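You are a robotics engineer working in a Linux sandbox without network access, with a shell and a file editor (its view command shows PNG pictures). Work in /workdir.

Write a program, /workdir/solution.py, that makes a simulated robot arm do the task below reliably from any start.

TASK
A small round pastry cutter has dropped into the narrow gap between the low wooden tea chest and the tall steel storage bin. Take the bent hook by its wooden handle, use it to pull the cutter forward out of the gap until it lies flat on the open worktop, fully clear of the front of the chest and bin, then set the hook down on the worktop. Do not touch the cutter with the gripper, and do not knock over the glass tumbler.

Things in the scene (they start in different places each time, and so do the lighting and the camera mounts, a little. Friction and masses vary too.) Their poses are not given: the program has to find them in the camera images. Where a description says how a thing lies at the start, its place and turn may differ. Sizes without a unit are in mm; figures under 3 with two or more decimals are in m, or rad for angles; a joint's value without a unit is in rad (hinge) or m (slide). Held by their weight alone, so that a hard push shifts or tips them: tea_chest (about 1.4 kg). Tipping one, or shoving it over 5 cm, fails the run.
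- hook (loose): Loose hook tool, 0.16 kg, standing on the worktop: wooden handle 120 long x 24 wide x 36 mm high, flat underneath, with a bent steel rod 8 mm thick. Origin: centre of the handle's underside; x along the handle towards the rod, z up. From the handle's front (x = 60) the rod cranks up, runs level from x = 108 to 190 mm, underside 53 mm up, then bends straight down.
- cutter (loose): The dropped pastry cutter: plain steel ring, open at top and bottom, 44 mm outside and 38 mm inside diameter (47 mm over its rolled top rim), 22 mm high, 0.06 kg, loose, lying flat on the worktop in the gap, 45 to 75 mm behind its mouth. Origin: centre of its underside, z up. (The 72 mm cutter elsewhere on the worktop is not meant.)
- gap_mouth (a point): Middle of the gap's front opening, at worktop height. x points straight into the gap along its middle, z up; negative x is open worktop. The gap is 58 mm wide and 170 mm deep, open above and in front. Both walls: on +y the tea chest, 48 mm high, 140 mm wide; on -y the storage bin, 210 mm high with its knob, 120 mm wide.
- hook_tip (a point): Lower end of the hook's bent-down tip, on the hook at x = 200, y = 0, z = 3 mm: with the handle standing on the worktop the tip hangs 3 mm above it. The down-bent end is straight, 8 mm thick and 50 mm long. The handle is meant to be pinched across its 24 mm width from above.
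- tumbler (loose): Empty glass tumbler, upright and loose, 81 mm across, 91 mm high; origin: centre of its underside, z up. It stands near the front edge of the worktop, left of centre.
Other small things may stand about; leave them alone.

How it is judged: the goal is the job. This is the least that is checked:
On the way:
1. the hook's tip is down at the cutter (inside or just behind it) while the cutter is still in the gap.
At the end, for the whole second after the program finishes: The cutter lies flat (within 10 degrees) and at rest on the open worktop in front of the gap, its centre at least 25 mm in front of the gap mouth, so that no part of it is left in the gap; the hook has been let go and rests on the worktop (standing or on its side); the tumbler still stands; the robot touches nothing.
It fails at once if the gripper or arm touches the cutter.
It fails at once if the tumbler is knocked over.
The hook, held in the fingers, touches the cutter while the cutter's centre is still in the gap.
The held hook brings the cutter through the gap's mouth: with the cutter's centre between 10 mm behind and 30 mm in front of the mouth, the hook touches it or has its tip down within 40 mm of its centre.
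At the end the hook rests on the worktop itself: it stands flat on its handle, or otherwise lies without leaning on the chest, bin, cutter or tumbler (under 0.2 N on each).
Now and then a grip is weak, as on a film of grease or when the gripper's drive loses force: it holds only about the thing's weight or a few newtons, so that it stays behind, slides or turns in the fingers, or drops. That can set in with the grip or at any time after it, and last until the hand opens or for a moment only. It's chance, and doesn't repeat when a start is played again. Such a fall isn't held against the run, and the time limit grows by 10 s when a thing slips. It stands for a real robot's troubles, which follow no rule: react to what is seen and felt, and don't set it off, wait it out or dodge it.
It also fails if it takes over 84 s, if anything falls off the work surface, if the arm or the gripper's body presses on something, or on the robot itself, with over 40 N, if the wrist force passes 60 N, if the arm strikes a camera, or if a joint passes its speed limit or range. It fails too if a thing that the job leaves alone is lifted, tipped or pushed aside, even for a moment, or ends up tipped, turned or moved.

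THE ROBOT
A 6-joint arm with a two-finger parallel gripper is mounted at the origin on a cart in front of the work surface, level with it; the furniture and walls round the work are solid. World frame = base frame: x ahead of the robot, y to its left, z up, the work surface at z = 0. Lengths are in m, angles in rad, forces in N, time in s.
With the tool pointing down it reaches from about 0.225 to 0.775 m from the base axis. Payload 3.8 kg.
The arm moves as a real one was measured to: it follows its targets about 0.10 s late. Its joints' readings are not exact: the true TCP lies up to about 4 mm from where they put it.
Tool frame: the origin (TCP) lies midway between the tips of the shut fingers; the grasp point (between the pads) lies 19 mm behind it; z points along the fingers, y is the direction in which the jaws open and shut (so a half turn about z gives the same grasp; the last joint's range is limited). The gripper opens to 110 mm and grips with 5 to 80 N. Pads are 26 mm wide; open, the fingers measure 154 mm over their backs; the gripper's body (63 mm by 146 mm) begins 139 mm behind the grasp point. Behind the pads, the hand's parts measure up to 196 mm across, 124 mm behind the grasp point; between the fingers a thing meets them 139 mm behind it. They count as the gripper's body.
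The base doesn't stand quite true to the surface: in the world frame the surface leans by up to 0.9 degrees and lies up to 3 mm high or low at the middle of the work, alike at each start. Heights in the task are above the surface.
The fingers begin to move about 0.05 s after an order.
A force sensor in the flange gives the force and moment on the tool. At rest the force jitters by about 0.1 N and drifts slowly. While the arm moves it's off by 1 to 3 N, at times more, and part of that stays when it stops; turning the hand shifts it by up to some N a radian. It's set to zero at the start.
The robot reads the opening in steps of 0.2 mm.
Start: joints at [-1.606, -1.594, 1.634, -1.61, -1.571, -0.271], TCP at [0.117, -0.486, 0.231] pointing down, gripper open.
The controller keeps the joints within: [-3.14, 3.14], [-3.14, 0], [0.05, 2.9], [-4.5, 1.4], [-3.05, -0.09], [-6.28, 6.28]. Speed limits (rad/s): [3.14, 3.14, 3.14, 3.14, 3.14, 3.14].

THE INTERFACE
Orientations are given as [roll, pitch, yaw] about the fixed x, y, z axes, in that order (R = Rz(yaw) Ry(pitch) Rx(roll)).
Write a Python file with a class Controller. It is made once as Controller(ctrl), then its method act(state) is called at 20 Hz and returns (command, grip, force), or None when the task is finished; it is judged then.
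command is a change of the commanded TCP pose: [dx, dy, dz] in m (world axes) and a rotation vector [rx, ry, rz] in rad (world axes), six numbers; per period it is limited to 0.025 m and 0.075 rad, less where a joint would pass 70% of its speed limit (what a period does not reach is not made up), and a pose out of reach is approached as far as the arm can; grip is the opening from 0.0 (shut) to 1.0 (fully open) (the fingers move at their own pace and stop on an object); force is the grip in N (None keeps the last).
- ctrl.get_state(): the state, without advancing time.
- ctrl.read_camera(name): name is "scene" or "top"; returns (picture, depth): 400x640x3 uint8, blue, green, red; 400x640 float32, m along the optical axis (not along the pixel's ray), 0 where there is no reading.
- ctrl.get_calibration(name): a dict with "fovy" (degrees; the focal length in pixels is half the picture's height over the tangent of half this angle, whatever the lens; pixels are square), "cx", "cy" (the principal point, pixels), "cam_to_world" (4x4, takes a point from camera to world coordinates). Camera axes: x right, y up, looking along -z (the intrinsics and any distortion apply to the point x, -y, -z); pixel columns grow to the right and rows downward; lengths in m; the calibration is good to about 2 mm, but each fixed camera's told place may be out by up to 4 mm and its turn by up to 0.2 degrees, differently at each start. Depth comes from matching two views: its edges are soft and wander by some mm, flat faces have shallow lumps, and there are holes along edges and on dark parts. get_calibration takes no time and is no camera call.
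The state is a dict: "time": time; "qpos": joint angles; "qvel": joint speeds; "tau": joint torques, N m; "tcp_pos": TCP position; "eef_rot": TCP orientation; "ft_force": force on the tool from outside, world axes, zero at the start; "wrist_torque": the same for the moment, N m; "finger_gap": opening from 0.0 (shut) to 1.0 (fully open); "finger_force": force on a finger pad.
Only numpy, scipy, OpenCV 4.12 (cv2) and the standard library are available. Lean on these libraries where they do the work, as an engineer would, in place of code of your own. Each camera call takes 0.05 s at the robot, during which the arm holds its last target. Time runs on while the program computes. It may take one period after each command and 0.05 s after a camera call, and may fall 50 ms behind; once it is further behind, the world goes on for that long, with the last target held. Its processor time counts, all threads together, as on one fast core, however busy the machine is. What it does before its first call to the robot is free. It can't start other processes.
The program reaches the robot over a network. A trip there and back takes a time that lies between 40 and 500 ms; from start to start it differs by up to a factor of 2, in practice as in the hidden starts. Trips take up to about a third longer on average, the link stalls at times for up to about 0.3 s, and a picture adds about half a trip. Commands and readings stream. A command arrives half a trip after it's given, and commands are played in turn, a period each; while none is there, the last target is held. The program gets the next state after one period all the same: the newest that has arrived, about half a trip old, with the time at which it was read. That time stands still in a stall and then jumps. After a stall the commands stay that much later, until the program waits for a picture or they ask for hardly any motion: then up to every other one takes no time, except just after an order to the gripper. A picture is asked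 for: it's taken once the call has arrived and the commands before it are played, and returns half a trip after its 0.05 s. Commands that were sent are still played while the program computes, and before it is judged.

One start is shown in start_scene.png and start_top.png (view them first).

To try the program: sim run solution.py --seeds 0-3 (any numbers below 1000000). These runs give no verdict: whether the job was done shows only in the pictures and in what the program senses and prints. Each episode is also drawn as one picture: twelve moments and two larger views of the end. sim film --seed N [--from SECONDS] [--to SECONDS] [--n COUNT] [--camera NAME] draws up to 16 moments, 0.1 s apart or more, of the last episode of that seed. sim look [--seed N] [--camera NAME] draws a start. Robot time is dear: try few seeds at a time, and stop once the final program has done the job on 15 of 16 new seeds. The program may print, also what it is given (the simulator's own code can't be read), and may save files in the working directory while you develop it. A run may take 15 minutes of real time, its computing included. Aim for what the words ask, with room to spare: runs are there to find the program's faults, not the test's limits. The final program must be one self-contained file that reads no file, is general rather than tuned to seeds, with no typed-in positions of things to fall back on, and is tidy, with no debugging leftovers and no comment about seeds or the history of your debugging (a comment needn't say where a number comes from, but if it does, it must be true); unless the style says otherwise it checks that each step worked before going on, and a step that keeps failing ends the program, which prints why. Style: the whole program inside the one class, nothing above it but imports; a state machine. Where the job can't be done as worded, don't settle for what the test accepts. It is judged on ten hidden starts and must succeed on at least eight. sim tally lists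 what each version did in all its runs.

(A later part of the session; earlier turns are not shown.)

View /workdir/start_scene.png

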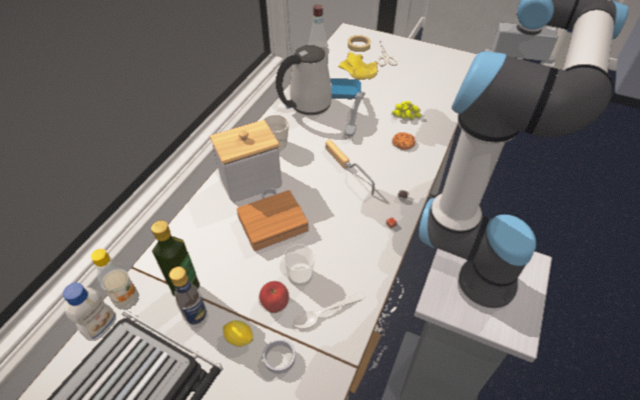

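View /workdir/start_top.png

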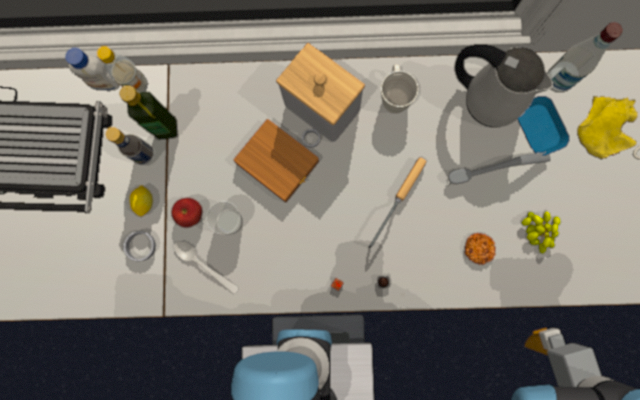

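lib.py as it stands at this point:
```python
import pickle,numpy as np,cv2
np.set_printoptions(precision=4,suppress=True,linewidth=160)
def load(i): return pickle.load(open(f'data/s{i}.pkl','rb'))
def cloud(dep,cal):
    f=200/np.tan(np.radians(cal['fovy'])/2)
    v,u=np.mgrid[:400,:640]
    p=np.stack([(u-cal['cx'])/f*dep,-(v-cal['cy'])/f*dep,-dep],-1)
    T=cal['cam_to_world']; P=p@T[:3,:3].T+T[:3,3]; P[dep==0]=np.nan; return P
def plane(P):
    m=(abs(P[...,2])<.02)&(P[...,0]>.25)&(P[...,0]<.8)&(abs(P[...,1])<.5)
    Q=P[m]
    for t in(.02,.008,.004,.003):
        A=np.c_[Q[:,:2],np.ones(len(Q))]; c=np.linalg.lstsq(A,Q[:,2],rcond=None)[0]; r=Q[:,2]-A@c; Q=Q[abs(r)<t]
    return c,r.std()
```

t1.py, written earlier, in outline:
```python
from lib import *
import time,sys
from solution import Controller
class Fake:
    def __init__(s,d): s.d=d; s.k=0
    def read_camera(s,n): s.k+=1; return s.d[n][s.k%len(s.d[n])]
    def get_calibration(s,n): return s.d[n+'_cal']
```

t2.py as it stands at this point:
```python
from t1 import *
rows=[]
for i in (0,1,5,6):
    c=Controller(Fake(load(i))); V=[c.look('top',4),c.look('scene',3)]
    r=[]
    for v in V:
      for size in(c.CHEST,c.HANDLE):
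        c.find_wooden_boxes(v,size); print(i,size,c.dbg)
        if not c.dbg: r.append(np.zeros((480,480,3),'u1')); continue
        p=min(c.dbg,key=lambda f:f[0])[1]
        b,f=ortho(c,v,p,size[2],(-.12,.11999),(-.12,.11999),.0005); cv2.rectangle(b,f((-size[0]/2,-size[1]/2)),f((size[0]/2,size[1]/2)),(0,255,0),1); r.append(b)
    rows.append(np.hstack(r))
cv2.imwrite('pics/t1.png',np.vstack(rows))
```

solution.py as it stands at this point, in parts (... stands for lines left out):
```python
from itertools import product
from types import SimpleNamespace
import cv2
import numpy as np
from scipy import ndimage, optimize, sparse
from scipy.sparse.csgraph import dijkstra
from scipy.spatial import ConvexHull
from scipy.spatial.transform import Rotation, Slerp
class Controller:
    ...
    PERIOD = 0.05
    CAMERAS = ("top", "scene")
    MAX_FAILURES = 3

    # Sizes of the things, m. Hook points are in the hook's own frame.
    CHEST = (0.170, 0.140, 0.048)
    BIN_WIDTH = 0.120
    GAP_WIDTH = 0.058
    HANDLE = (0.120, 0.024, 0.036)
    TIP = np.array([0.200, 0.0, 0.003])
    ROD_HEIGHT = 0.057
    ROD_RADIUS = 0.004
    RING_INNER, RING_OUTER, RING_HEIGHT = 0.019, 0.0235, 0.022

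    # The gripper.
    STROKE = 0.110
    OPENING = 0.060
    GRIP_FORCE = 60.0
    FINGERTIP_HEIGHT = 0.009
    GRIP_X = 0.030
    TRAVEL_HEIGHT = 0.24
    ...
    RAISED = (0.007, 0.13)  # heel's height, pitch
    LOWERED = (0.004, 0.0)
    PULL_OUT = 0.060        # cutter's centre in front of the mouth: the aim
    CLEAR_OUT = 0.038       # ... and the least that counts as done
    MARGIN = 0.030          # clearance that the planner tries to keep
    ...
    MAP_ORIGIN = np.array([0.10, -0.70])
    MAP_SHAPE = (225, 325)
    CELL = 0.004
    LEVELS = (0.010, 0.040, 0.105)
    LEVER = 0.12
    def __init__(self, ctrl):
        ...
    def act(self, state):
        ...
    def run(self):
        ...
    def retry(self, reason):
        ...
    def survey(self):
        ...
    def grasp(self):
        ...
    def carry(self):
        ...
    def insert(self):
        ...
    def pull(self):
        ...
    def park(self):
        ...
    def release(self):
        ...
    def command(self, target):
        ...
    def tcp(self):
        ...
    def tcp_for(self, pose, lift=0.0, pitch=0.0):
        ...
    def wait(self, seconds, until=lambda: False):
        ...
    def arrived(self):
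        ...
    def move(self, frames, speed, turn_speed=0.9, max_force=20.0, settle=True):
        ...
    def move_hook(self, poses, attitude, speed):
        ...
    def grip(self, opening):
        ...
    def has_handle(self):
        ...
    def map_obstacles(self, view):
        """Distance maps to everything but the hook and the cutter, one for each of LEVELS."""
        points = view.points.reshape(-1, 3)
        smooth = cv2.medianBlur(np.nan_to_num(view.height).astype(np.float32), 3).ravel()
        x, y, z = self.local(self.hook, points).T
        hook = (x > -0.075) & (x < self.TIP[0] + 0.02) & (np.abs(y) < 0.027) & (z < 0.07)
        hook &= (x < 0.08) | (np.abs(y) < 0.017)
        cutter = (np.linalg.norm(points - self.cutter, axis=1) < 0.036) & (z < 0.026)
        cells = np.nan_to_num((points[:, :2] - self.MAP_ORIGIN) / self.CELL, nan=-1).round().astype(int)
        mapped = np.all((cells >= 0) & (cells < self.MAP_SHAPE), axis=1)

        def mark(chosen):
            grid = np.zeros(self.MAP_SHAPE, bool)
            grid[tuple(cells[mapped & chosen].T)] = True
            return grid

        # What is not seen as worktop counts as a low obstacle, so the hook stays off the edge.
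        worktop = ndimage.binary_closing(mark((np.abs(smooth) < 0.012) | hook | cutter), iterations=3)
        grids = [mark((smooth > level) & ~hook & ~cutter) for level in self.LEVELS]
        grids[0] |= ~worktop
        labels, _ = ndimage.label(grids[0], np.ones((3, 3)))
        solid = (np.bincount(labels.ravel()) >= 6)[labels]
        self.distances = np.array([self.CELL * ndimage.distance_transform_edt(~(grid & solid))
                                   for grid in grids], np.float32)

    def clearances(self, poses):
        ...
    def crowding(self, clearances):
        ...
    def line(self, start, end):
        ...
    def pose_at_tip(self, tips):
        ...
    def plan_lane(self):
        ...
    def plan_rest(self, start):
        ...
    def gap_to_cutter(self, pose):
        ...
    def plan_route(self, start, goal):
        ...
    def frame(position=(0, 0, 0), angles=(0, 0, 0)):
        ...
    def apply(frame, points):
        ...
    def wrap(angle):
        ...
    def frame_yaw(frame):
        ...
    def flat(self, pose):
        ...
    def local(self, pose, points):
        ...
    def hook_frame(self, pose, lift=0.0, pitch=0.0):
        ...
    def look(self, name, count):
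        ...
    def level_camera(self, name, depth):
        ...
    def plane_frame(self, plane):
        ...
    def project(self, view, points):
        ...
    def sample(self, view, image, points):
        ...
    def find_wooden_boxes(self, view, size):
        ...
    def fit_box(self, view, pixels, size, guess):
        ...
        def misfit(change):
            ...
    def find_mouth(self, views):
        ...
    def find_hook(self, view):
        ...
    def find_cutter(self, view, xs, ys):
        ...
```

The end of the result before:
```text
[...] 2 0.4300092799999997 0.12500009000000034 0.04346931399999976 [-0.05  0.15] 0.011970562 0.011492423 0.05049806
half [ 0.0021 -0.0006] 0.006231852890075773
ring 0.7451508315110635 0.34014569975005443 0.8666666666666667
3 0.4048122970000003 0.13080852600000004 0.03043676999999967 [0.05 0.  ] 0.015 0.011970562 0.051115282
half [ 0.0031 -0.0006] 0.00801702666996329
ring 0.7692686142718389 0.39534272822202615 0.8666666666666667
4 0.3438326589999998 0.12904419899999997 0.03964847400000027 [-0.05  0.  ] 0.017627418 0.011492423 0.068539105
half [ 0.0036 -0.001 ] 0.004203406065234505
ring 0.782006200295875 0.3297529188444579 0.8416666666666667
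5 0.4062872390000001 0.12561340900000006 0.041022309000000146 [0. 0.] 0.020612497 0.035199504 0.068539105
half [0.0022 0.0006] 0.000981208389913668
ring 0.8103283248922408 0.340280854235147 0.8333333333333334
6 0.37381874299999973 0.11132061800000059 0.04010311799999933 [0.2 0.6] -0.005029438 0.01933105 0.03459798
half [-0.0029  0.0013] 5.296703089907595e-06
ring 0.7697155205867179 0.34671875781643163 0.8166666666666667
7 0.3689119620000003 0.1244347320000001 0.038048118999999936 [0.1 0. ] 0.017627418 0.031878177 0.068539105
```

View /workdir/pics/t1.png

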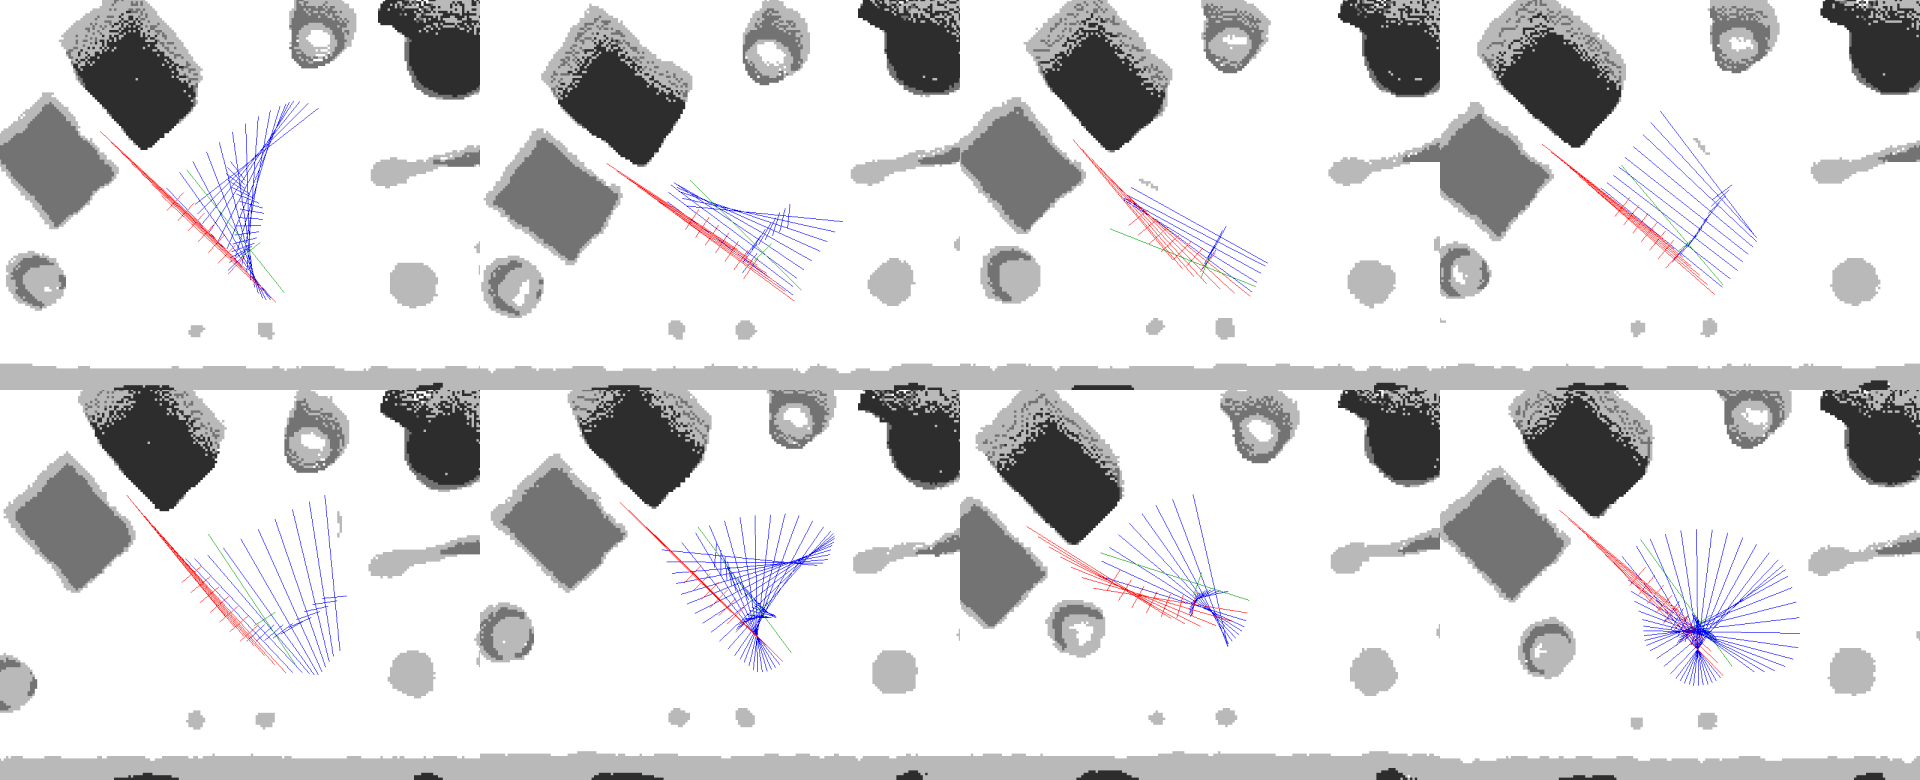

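```bash
cd /workdir; python3 - <<'E'
s=open('solution.py').read()
a=s.index('        x, y, z = self.local(self.hook, points).T'); b=s.index('        cells = np.nan_to_num((points')
s=s[:a]+'''        spine = self.project(view, self.apply(self.flat(self.hook), self.SPINE)).round().astype(np.int32)
        hook = np.zeros(view.height.shape, np.uint8)
        cv2.polylines(hook, [spine], False, 1, 13)
        cv2.polylines(hook, [spine[:2]], False, 1, 21)
        hook = (hook.ravel() > 0) & (smooth < 0.07)
        cutter = (np.linalg.norm(points - self.cutter, axis=1) < 0.036) & (smooth < 0.026)
'''+s[b:]
s=s.replace('''    ROD_HEIGHT = 0.057
''','''    ROD_HEIGHT = 0.057
    SPINE = np.array([(-0.055, 0, 0.020), (0.060, 0, 0.020), (0.108, 0, ROD_HEIGHT),
                      (0.193, 0, ROD_HEIGHT), (0.200, 0, 0.050), TIP])
''')
open('solution.py','w').write(s)
E
cat > wrap_tail.py <<'E'

import pickle, time
Base = Controller
class Tap:
    def __init__(s, c, o): s.c=c; s.o=o
    def read_camera(s, n):
        r=s.c.read_camera(n); s.o.log['pics'].append((s.o.tag,n,r,dict(s.o.state),s.o.tcp_in_hook,s.o.hook)); return r
    def __getattr__(s,k): return getattr(s.c,k)
class Controller(Base):
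    def __init__(s, ctrl):
        s.log={'pics':[],'st':[],'cal':{n:ctrl.get_calibration(n) for n in('top','scene')}}; s.tag=''
        Base.__init__(s, Tap(ctrl,s))
    def run(s):
        step=s.survey
        while step is not None:
            s.tag=step.__name__; print('[%.1f %s]'%(s.state['time'],s.tag),end=' ')
            step=yield from step()
    def snap(s,tag):
        old=s.tag; s.tag=tag
        for n in('top','scene'): s.ctrl.read_camera(n)
        s.tag=old
    def act(s, st):
        r=Base.act(s,st); s.log['st'].append((s.tag,dict(st),s.target))
        if r is None:
            s.log.update(mouth=s.mouth,worktop=s.worktop,cameras=s.cameras,cutter=s.cutter,hook=s.hook)
            f='data/r%d.pkl'%(time.time_ns()//1000000%10**8); pickle.dump(s.log,open(f,'wb')); print(f)
        return r
E
cat solution.py wrap_tail.py > dev.py; sim run dev.py --seeds 0,7
```

```text
seed 0: ran (37.25 s, 0.65 s of it while the program computed)
  peaks (forces smoothed over 0.04 s; joint_speed as a share of its limit): {'wrist_N': 2.95, 'joint_speed': 0.31}
  printed:
    [0.0 survey] half [-0.00350146  0.00050724] 0.0029361814585839863
    ring 0.8299660177583743 0.39938154271890547 0.8083333333333333
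    [0.0 grasp] [7.7 carry] [12.7 insert] [18.0 pull] [21.9 park] [27.2 release] [34.3 survey] ring 0.7768442732358848 0.3810343877776004 1.0
    Done: the cutter lies 56 mm in front of the gap.
    data/r88471186.pkl
seed 7: ran (39.83 s, 0.62 s of it while the program computed)
  peaks (forces smoothed over 0.04 s; joint_speed as a share of its limit): {'wrist_N': 4.03, 'joint_speed': 0.5}
  printed:
    [0.0 survey] half [-0.00286789  0.00122078] -0.0002711623765094817
    ring 0.8279207630193844 0.3375626332687806 0.8333333333333334
    [0.0 grasp] [8.8 carry] [15.4 insert] [20.6 pull] [24.3 park] [29.1 release] [37.0 survey] ring 0.7950384044347656 0.3564659586372331 1.0
    Done: the cutter lies 62 mm in front of the gap.
    data/r88482120.pkl
seed 0 drawn, picture: /workdir/pics/film_10_0.png
seed 7 drawn, picture: /workdir/pics/film_10_7.png
2 run
```

View /workdir/pics/film_10_7.png

```bash
cd /workdir; cat > t4.py <<'E'
from lib import *
import sys
rows=[];pl=[]
for f in sys.argv[1:]:
    L=pickle.load(open(f,'rb'))
    for n in('top','scene'):
        rows.append(np.hstack([cv2.resize(p[2][0][40:300,220:460],None,fx=2,fy=2,interpolation=2) for p in L['pics'] if p[1]==n and p[0] in('lift','stage','hover','pulled')]))
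    S=L['st']; im=np.full((640,1900,3),255,'u1'); X=np.arange(len(S))*1900/len(S)
    def cv(y,y0,k,col): cv2.polylines(im,[np.int32(np.c_[X,y0-k*np.array(y)])],False,col); cv2.line(im,(0,y0),(1900,y0),(200,200,200))
    for j,col in enumerate([(0,0,255),(0,160,0),(255,0,0)]):
        cv([s[1]['ft_force'][j] for s in S],120,25,col); cv([s[1]['wrist_torque'][j] for s in S],360,500,col)
    cv([s[1]['finger_force'] for s in S],620,1.5,(0,0,0));cv([s[1]['finger_gap'] for s in S],620,110,(0,0,255));cv([s[1]['tcp_pos'][2] for s in S],620,500,(255,0,0))
    for k in range(1,len(S)):
        if S[k][0]!=S[k-1][0]: cv2.line(im,(int(X[k]),0),(int(X[k]),640),(150,150,150)); cv2.putText(im,S[k][0],(int(X[k]),15),0,.5,(0,0,0)); print(S[k][0],S[k][1]['finger_gap']*110,S[k][1]['finger_force'],S[k][1]['tcp_pos']-S[k-1][2][:3,3],S[k][1]['qpos'])
    pl.append(im)
cv2.imwrite('pics/t1.png',np.vstack(rows));cv2.imwrite('pics/t2.png',np.vstack(pl))
E
python3 t4.py data/r88471186.pkl data/r88482120.pkl
```

View /workdir/pics/t1.png

View /workdir/pics/t2.png

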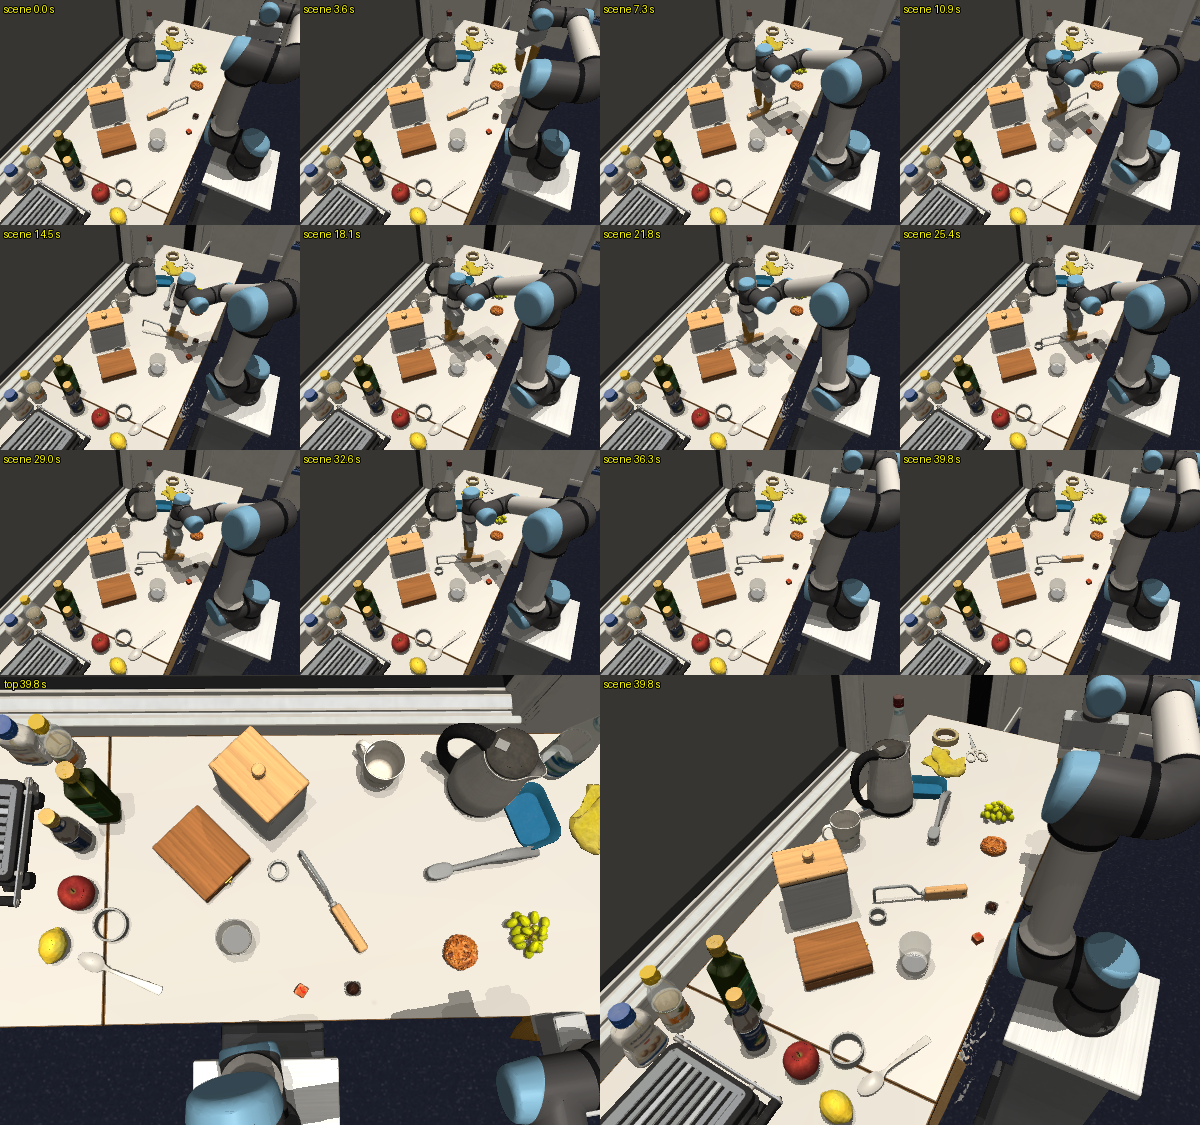

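```text
grasp 109.9323076923077 0.0 [0. 0. 0.] [-1.6063 -1.5943  1.6338 -1.6103 -1.5708 -0.2713]
carry 21.622714932126698 59.91046351016848 [ 0. -0.  0.] [-0.4925 -1.2354  1.8028 -2.1266 -1.5675  0.4159]
insert 21.622714932126698 59.91039295533483 [-0.      0.     -0.0001] [-0.7755 -1.6399  2.2233 -2.1386 -1.4409 -1.5966]
pull 21.622714932126698 59.910630418471555 [-0.0001  0.0001 -0.    ] [-0.3486 -1.4003  2.0051 -2.1647 -1.565  -1.1205]
park 21.622714932126698 59.91008983957727 [ 0.      0.0002 -0.0001] [-0.6614 -1.5797  2.2036 -2.1824 -1.5694 -1.4829]
release 21.622714932126698 59.91037549019893 [-0.0001  0.0001 -0.0001] [-0.7453 -1.5601  2.1548 -2.1731 -1.442  -1.416 ]
survey 60.01819004524887 0.0 [ 0.      0.0001 -0.0001] [-1.6062 -1.5944  1.634  -1.6103 -1.5708 -0.2719]
grasp 109.9323076923077 0.0 [0. 0. 0.] [-1.6063 -1.5943  1.6338 -1.6103 -1.5708 -0.2713]
carry 21.622714932126698 59.82976008555852 [ 0. -0.  0.] [-0.5559 -1.4162  2.0421 -2.1877 -1.5682 -1.5   ]
insert 21.622714932126698 59.829956199391745 [-0.0001  0.     -0.0001] [-0.749  -1.5811  2.1775 -2.1707 -1.4406 -4.6103]
pull 21.622714932126698 59.829854326089844 [-0.0001  0.0001 -0.0001] [-0.4034 -1.3209  1.9094 -2.1506 -1.566  -4.4165]
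park 21.622714932126698 59.830457018106245 [ 0.0002  0.0002 -0.0001] [-0.6423 -1.5145  2.1412 -2.188  -1.5689 -4.506 ]
release 21.622714932126698 59.83105764782522 [-0.0002  0.0002 -0.0001] [-0.7282 -1.5046  2.1057 -2.1971 -1.4445 -4.44  ]
survey 60.01819004524887 0.0 [0.0671 0.0077 0.    ] [-1.4261 -1.551   1.592  -1.6113 -1.6323 -6.2778]
```

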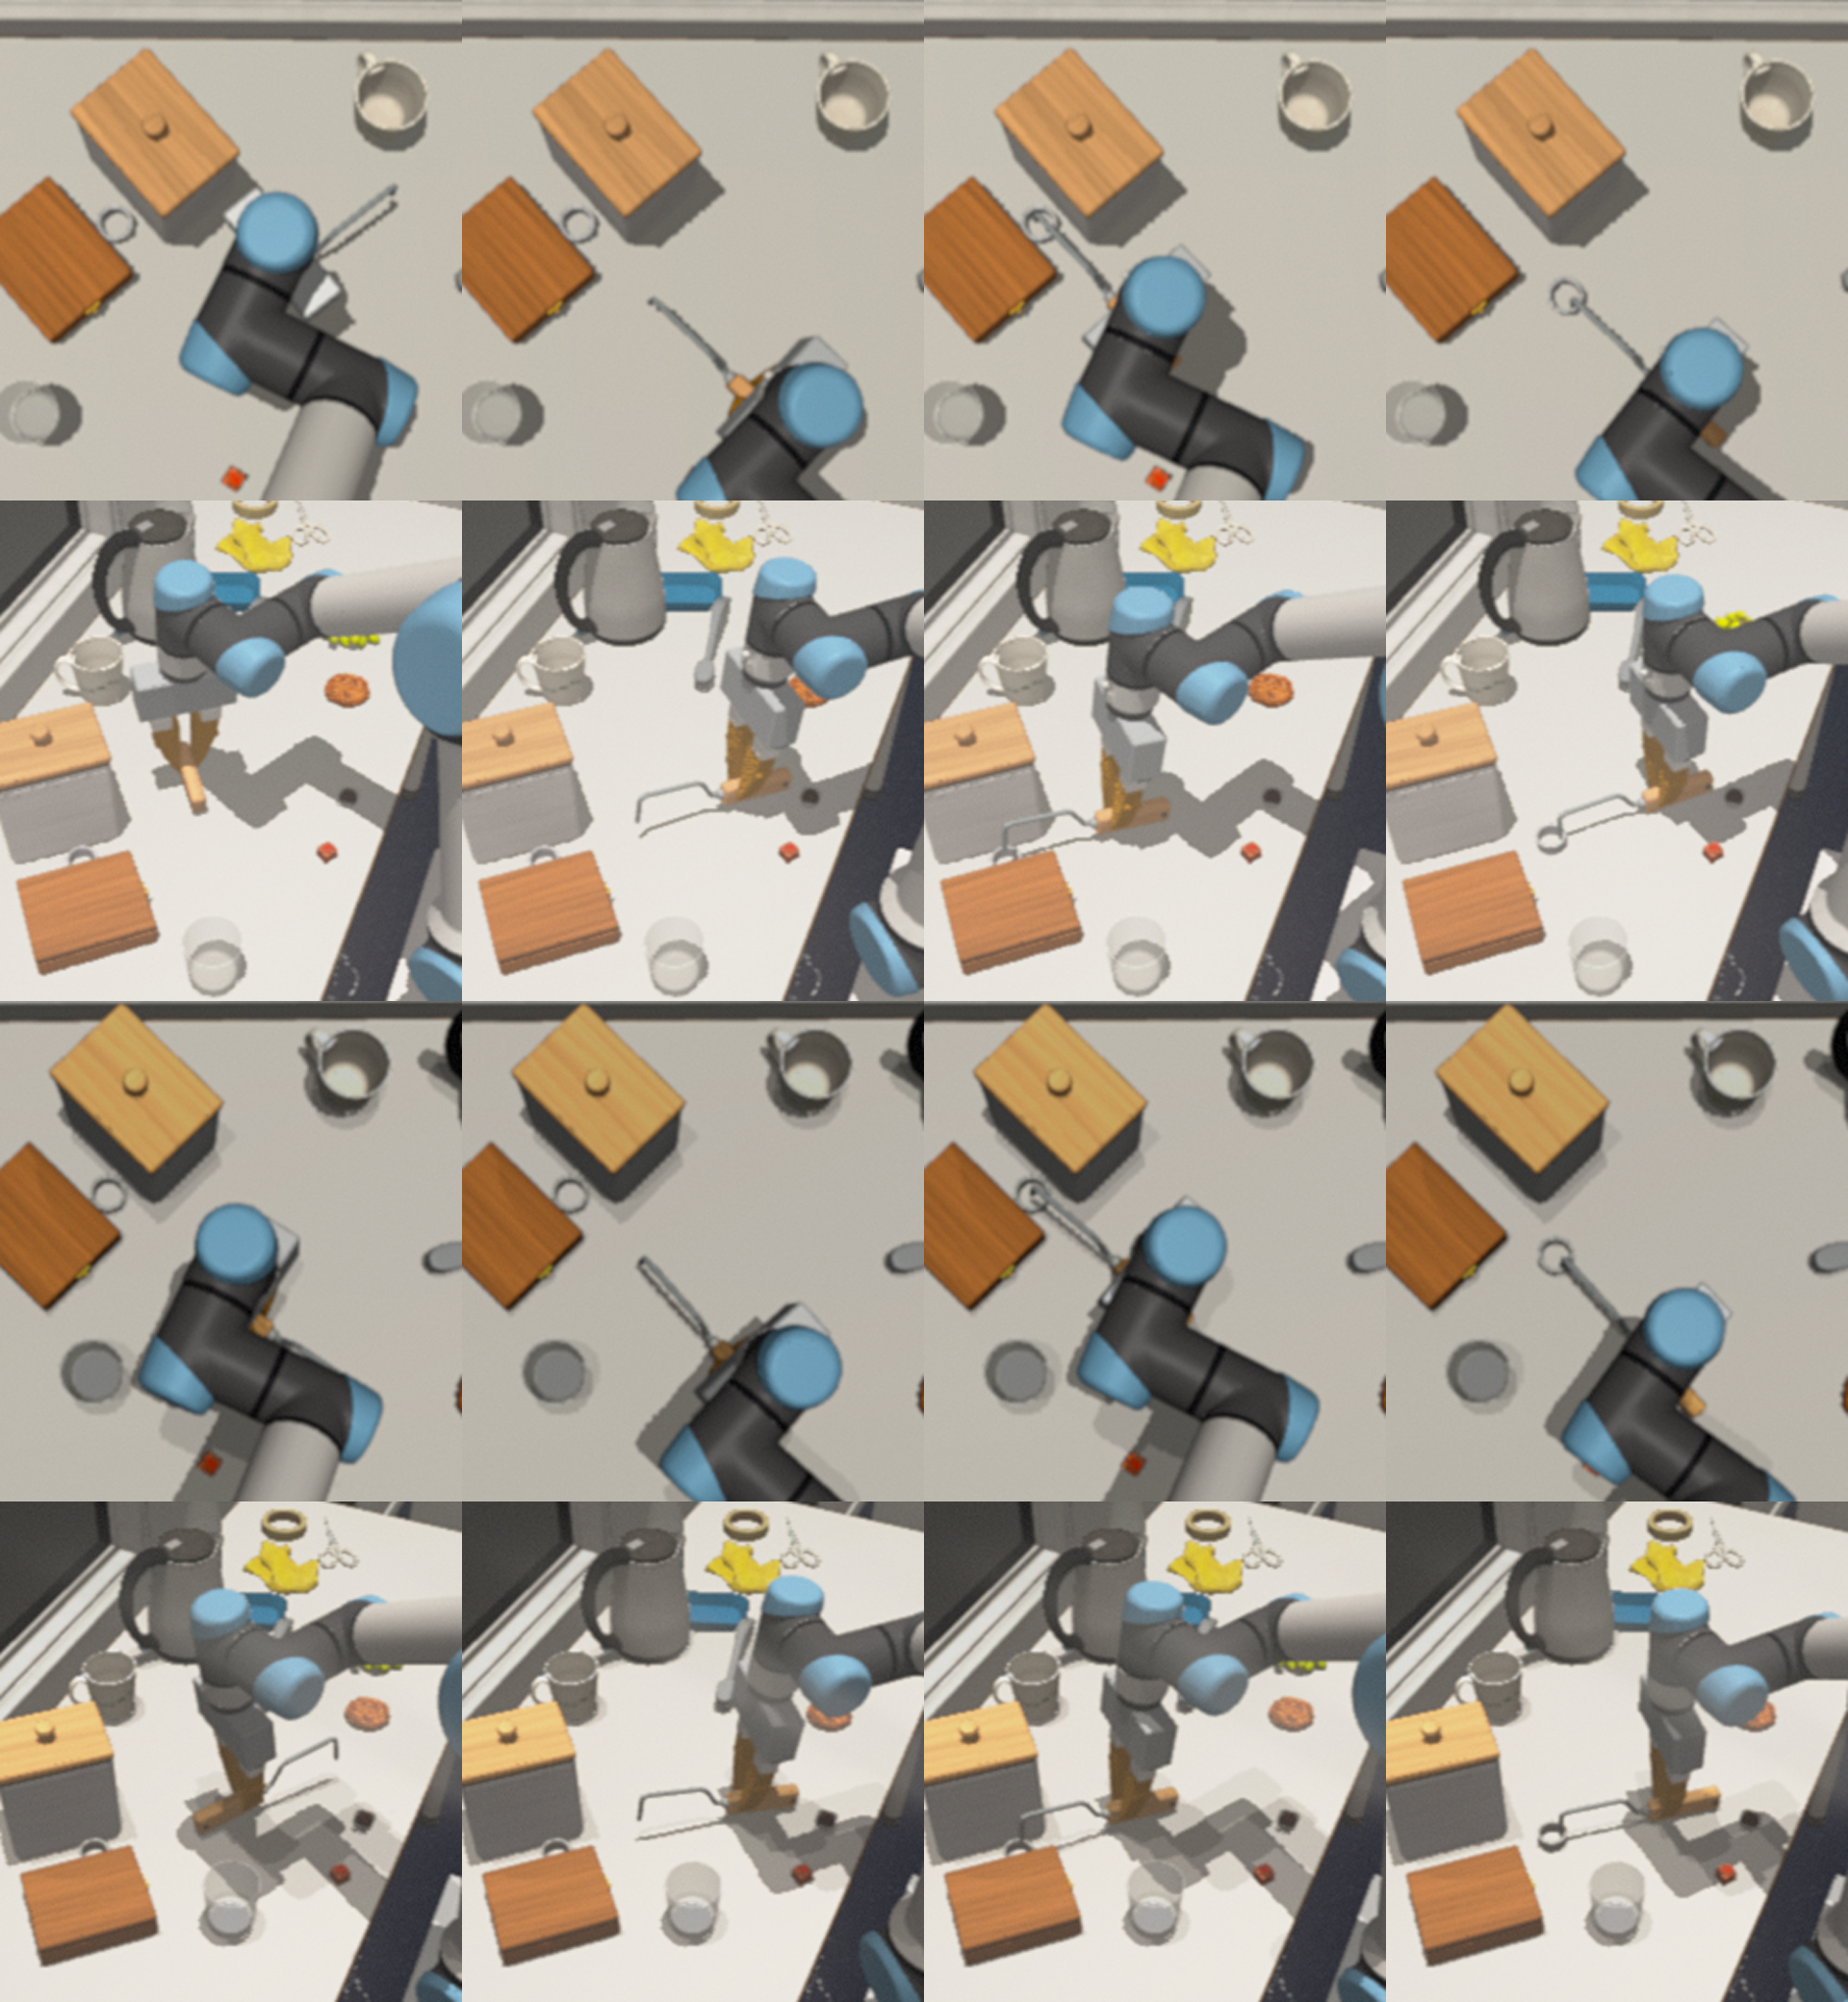

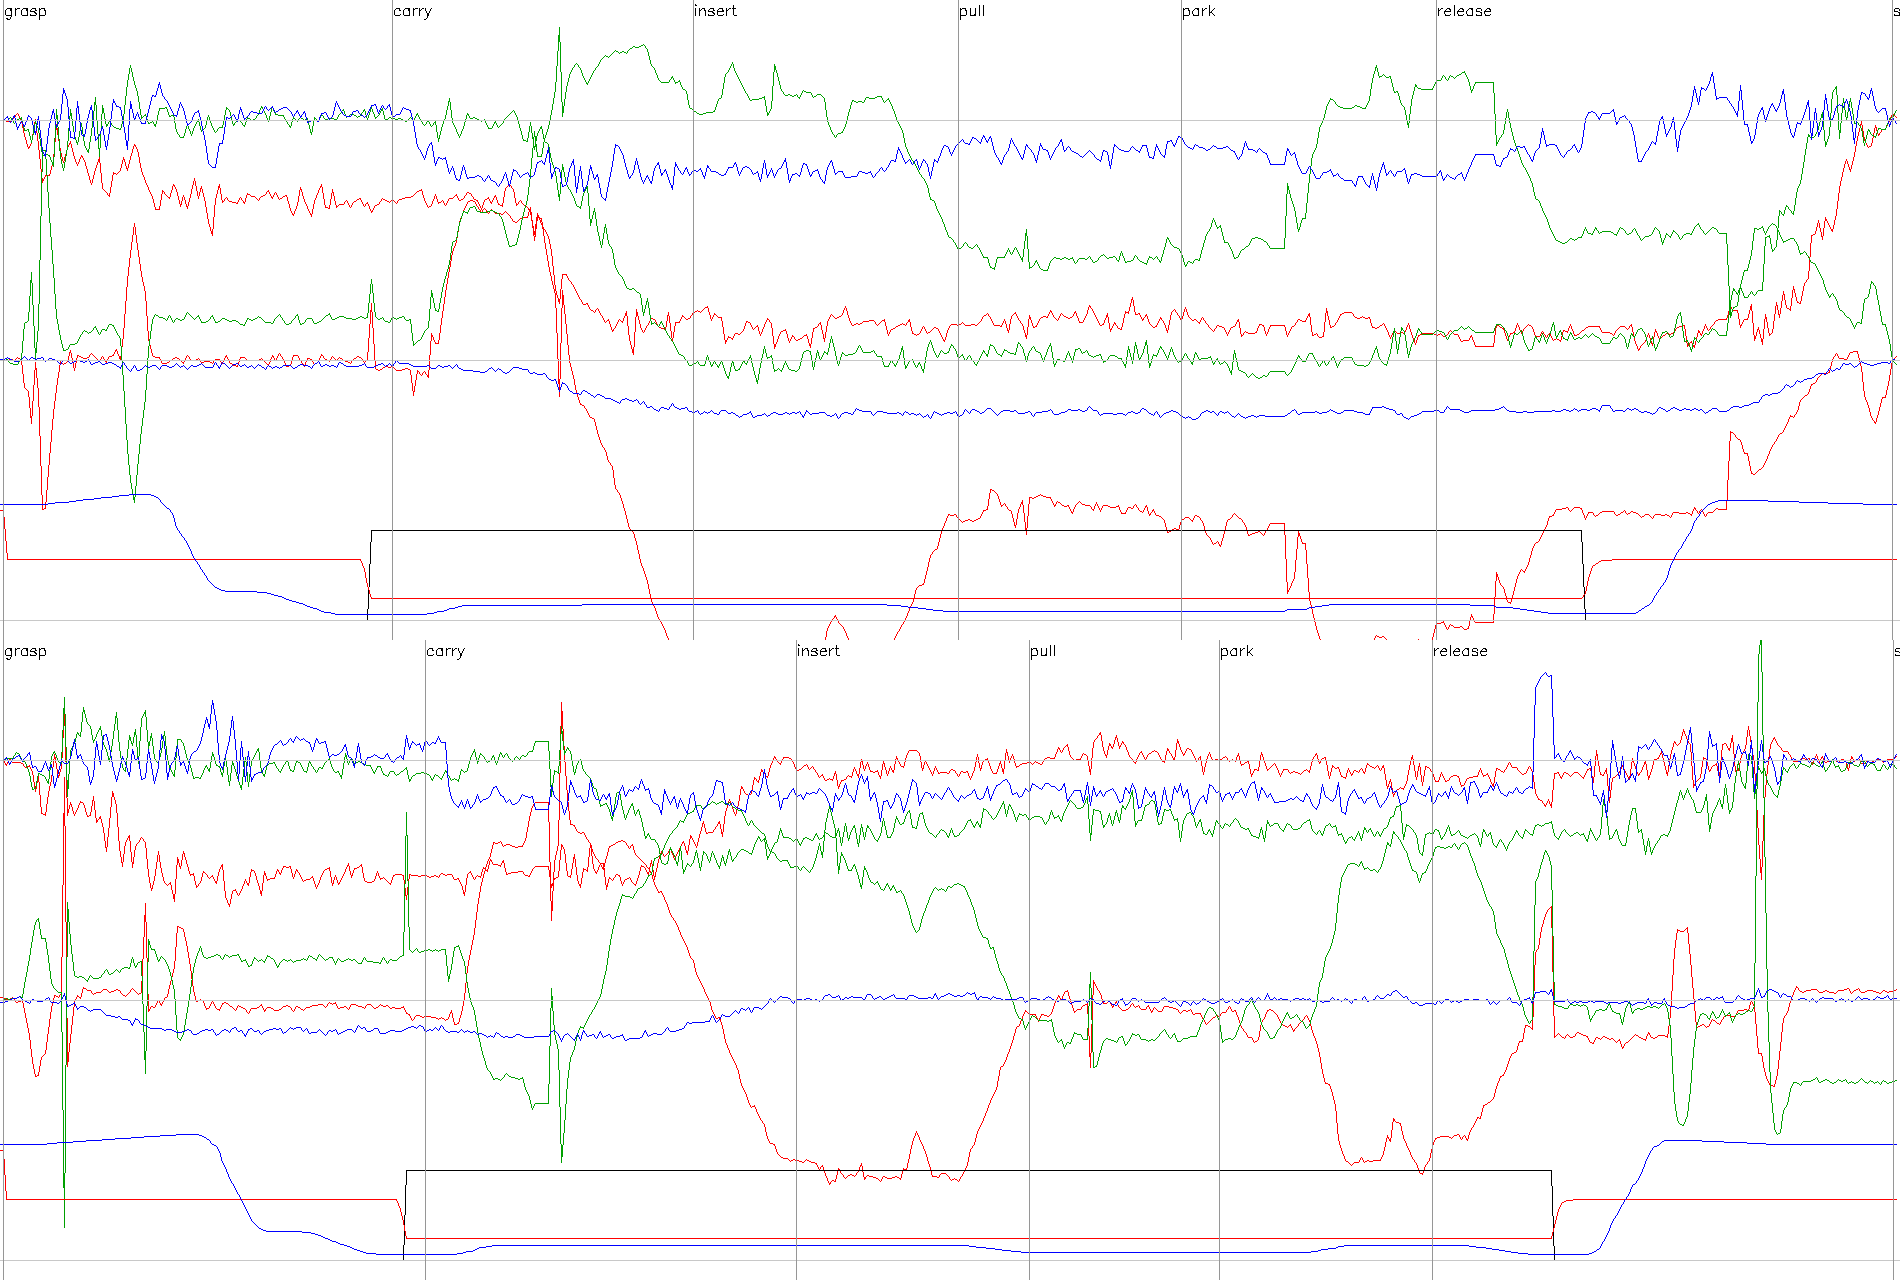

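```bash
cd /workdir; cat >> solution.py <<'E'

    def find_rod(self, views, expected):
        """How far the rod is from where the hook's frame `expected` puts it, in that frame.

        The rod is a thin dark line that stands above the worktop, unlike its shadow.
        Returns None if it isn't seen there by every camera.
        """
        rod = np.vstack([np.linspace(self.SPINE[2], self.SPINE[3], 12),
                         np.linspace(self.SPINE[4], self.TIP + (0, 0, 0.008), 8)])
        beyond = self.SPINE[4] + [(x, 0, 0.005) for x in (0.008, 0.011, 0.014)]
        weights = np.r_[np.ones(len(rod)), -np.ones(len(beyond))] / len(rod)
        shifts = np.mgrid[-0.03:0.031:0.002, -0.018:0.019:0.002, -0.045:0.025:0.003].reshape(3, -1).T
        points = self.apply(expected, shifts[:, None] + np.vstack([rod, beyond]))
        scores = []
        for view in views:
            grey = view.colour.mean(axis=2)
            kernel = np.ones((9, 9), np.uint8)
            dark = 1 - grey / (cv2.morphologyEx(grey, cv2.MORPH_CLOSE, kernel) + 1)
            raised = cv2.morphologyEx(np.nan_to_num(view.height), cv2.MORPH_TOPHAT, kernel)
            ridge = np.tanh(dark / 0.25) * np.tanh(raised / 0.03)
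            scores.append(np.nan_to_num(self.sample(view, ridge, points)) @ weights)
        best = np.argmax(np.sum(scores, axis=0))
        print('rod',(shifts[best]*1000).round(),np.array(scores)[:,best].round(2))#DBG
        return shifts[best] if min(score[best] for score in scores) > 0.2 else None
E
cat > t5.py <<'E'
from t1 import *
for i in range(8):
    c=Controller(Fake(load(i)))
    V=[c.look('top',3),c.look('scene',2)]
    c.mouth=c.find_mouth(V); c.hook=c.find_hook(V[0]); t=time.process_time()
    c.find_rod([c.look('top',1),c.look('scene',1)],c.flat(c.hook))
print(time.process_time()-t)
for f in sys.argv[1:]:
    L=pickle.load(open(f,'rb'))
    for tag in('lift','stage','hover','down','pulled','unhook','rest'):
        P={p[1]:p for p in L['pics'] if p[0]==tag}
        c=Controller(Fake({n:[P[n][2]] for n in P})); c.cameras=L['cameras']; c.mouth=L['mouth']; c.state=P['top'][3]
        V=[c.look('top',1),c.look('scene',1)]; E=np.linalg.inv(L['worktop'])@c.tcp()@np.linalg.inv(P['top'][4])
        print(tag,end=' '); c.find_rod(V,E); r=c.find_cutter(V[0],(-.13,.15),(-.06,.06)); print('    ',r is not None and c.local(c.mouth,r),'tip',c.local(c.mouth,c.apply(E,c.TIP)))
E
OMP_NUM_THREADS=1 python3 t5.py data/r88471186.pkl data/r88482120.pkl | grep -v half; for i in $(seq 8 37); do sim look --seed $i --camera top; done | tail -2; sim tally
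```

```text
rod [-6.  0.  0.] [0.67 0.58]
rod [ 2. -2. -9.] [0.66 0.62]
rod [-2.  0.  0.] [0.73 0.55]
rod [ 0.  0. -3.] [0.71 0.56]
rod [-2.  0.  0.] [0.59 0.47]
rod [-4. -4.  6.] [0.74 0.52]
rod [ 0.  0. -3.] [0.7  0.55]
rod [-2.  2. -9.] [0.64 0.55]
0.14403694200000006
lift rod [  6.   0. -42.] [0.82 0.  ]
ring 0.7513949736735809 0.42327543790321653 0.8416666666666667
     [0.07   0.002  0.0176] tip [-0.1381 -0.2897  0.0433]
stage rod [ 0.  2. -3.] [0.82 0.66]
ring 0.733296358810209 0.41358068781763047 0.825
     [0.07   0.002  0.0176] tip [-0.0775 -0.0004  0.0436]
hover rod [ 0.  2. -3.] [0.73 0.27]
ring 0.44305757713222804 0.3734975184603756 0.55
     False tip [0.0691 0.004  0.0435]
down rod [-2.  4.  0.] [0.64 0.26]
ring 0.4352464610036318 0.3954399193687143 0.6666666666666666
     False tip [0.072  0.0041 0.0071]
pulled rod [ 0.  2. -3.] [0.67 0.55]
ring 0.7533334492541941 0.3617531522058684 0.8666666666666667
     [-0.054   0.002   0.0176] tip [-0.0748  0.0001  0.0069]
unhook rod [0. 2. 0.] [0.81 0.72]
ring 0.6457160494108388 0.3737559725817416 0.525
     [-0.056   0.004   0.0176] tip [-0.0657  0.0009  0.0435]
rest rod [0. 2. 0.] [0.83 0.65]
ring 0.7667550710143831 0.37612964534666904 1.0
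     [-0.056   0.004   0.0176] tip [-0.0619 -0.0583  0.0436]
lift rod [-14. -18.  12.] [0.03 0.64]
ring 0.7560058820739662 0.4581444891516657 0.8166666666666667
     [0.052  0.004  0.0176] tip [-0.3642 -0.0419  0.0434]
stage rod [-4.  2. -6.] [0.79 0.65]
ring 0.7364243607351035 0.4551287632386836 0.8
     [0.052  0.004  0.0176] tip [-0.0776  0.0001  0.0436]
hover rod [-4.  4. -6.] [0.68 0.42]
ring 0.40974271826980446 0.3699698264500734 0.6166666666666667
     False tip [0.0492 0.0019 0.0435]
down rod [-2.  4. -6.] [0.65 0.31]
ring 0.4884572888580473 0.44057723067604787 0.5416666666666666
     False tip [0.052  0.0021 0.0071]
pulled rod [-2.  2. -6.] [0.69 0.57]
ring 0.7155153774112015 0.3465373853461665 0.7666666666666667
     [-0.062   0.002   0.0176] tip [-0.0747  0.0001  0.0069]
unhook rod [-4.  2. -6.] [0.71 0.7 ]
ring 0.6897600520532468 0.34671419738754267 0.6583333333333333
     [-0.062   0.002   0.0176] tip [-0.0657 -0.0004  0.0434]
rest rod [-4.  2. -6.] [0.83 0.67]
ring 0.7746398198362694 0.4066652673755738 1.0
     [-0.062   0.002   0.0176] tip [-0.0708 -0.0593  0.0435]
picture: /workdir/pics/look_29.png
picture: /workdir/pics/look_30.png
version 1, cap.py: 8 runs, on seeds 0-7; peak wrist force 0 N, highest fall 0 mm, largest shift of a thing to be left alone 0 mm
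version 2, dev.py: 2 runs, on seeds 0,7; peak wrist force 4 N, highest fall 0 mm, largest shift of a thing to be left alone 0 mm
The program as it stands hasn't run.
```

```bash
cd /workdir; ls pics; python3 - <<'E'
import cv2,numpy as np
I=[cv2.imread(f'pics/look_{i}.png') for i in range(1,31)]; print(I[0].shape)
I=[cv2.putText(cv2.resize(x,(640,400))[30:320,160:500].copy(),str(k+8),(2,20),0,.7,(0,0,255),2) for k,x in enumerate(I)]
cv2.imwrite('pics/t1.png',np.vstack([np.hstack(I[r*5:r*5+5]) for r in range(6)]))
E
```

View /workdir/pics/t1.png

```text
all_scene.png
all_top.png
film_10_0.png
film_10_7.png
h_scene.png
h_top.png
look_1.png
look_10.png
look_11.png
look_12.png
look_13.png
look_14.png
look_15.png
look_16.png
look_17.png
look_18.png
look_19.png
look_2.png
look_20.png
look_21.png
look_22.png
look_23.png
look_24.png
look_25.png
look_26.png
look_27.png
look_28.png
look_29.png
look_3.png
look_30.png
look_4.png
look_5.png
look_6.png
look_7.png
look_8.png
look_9.png
t1.png
t2.png
(400, 640, 3)
```

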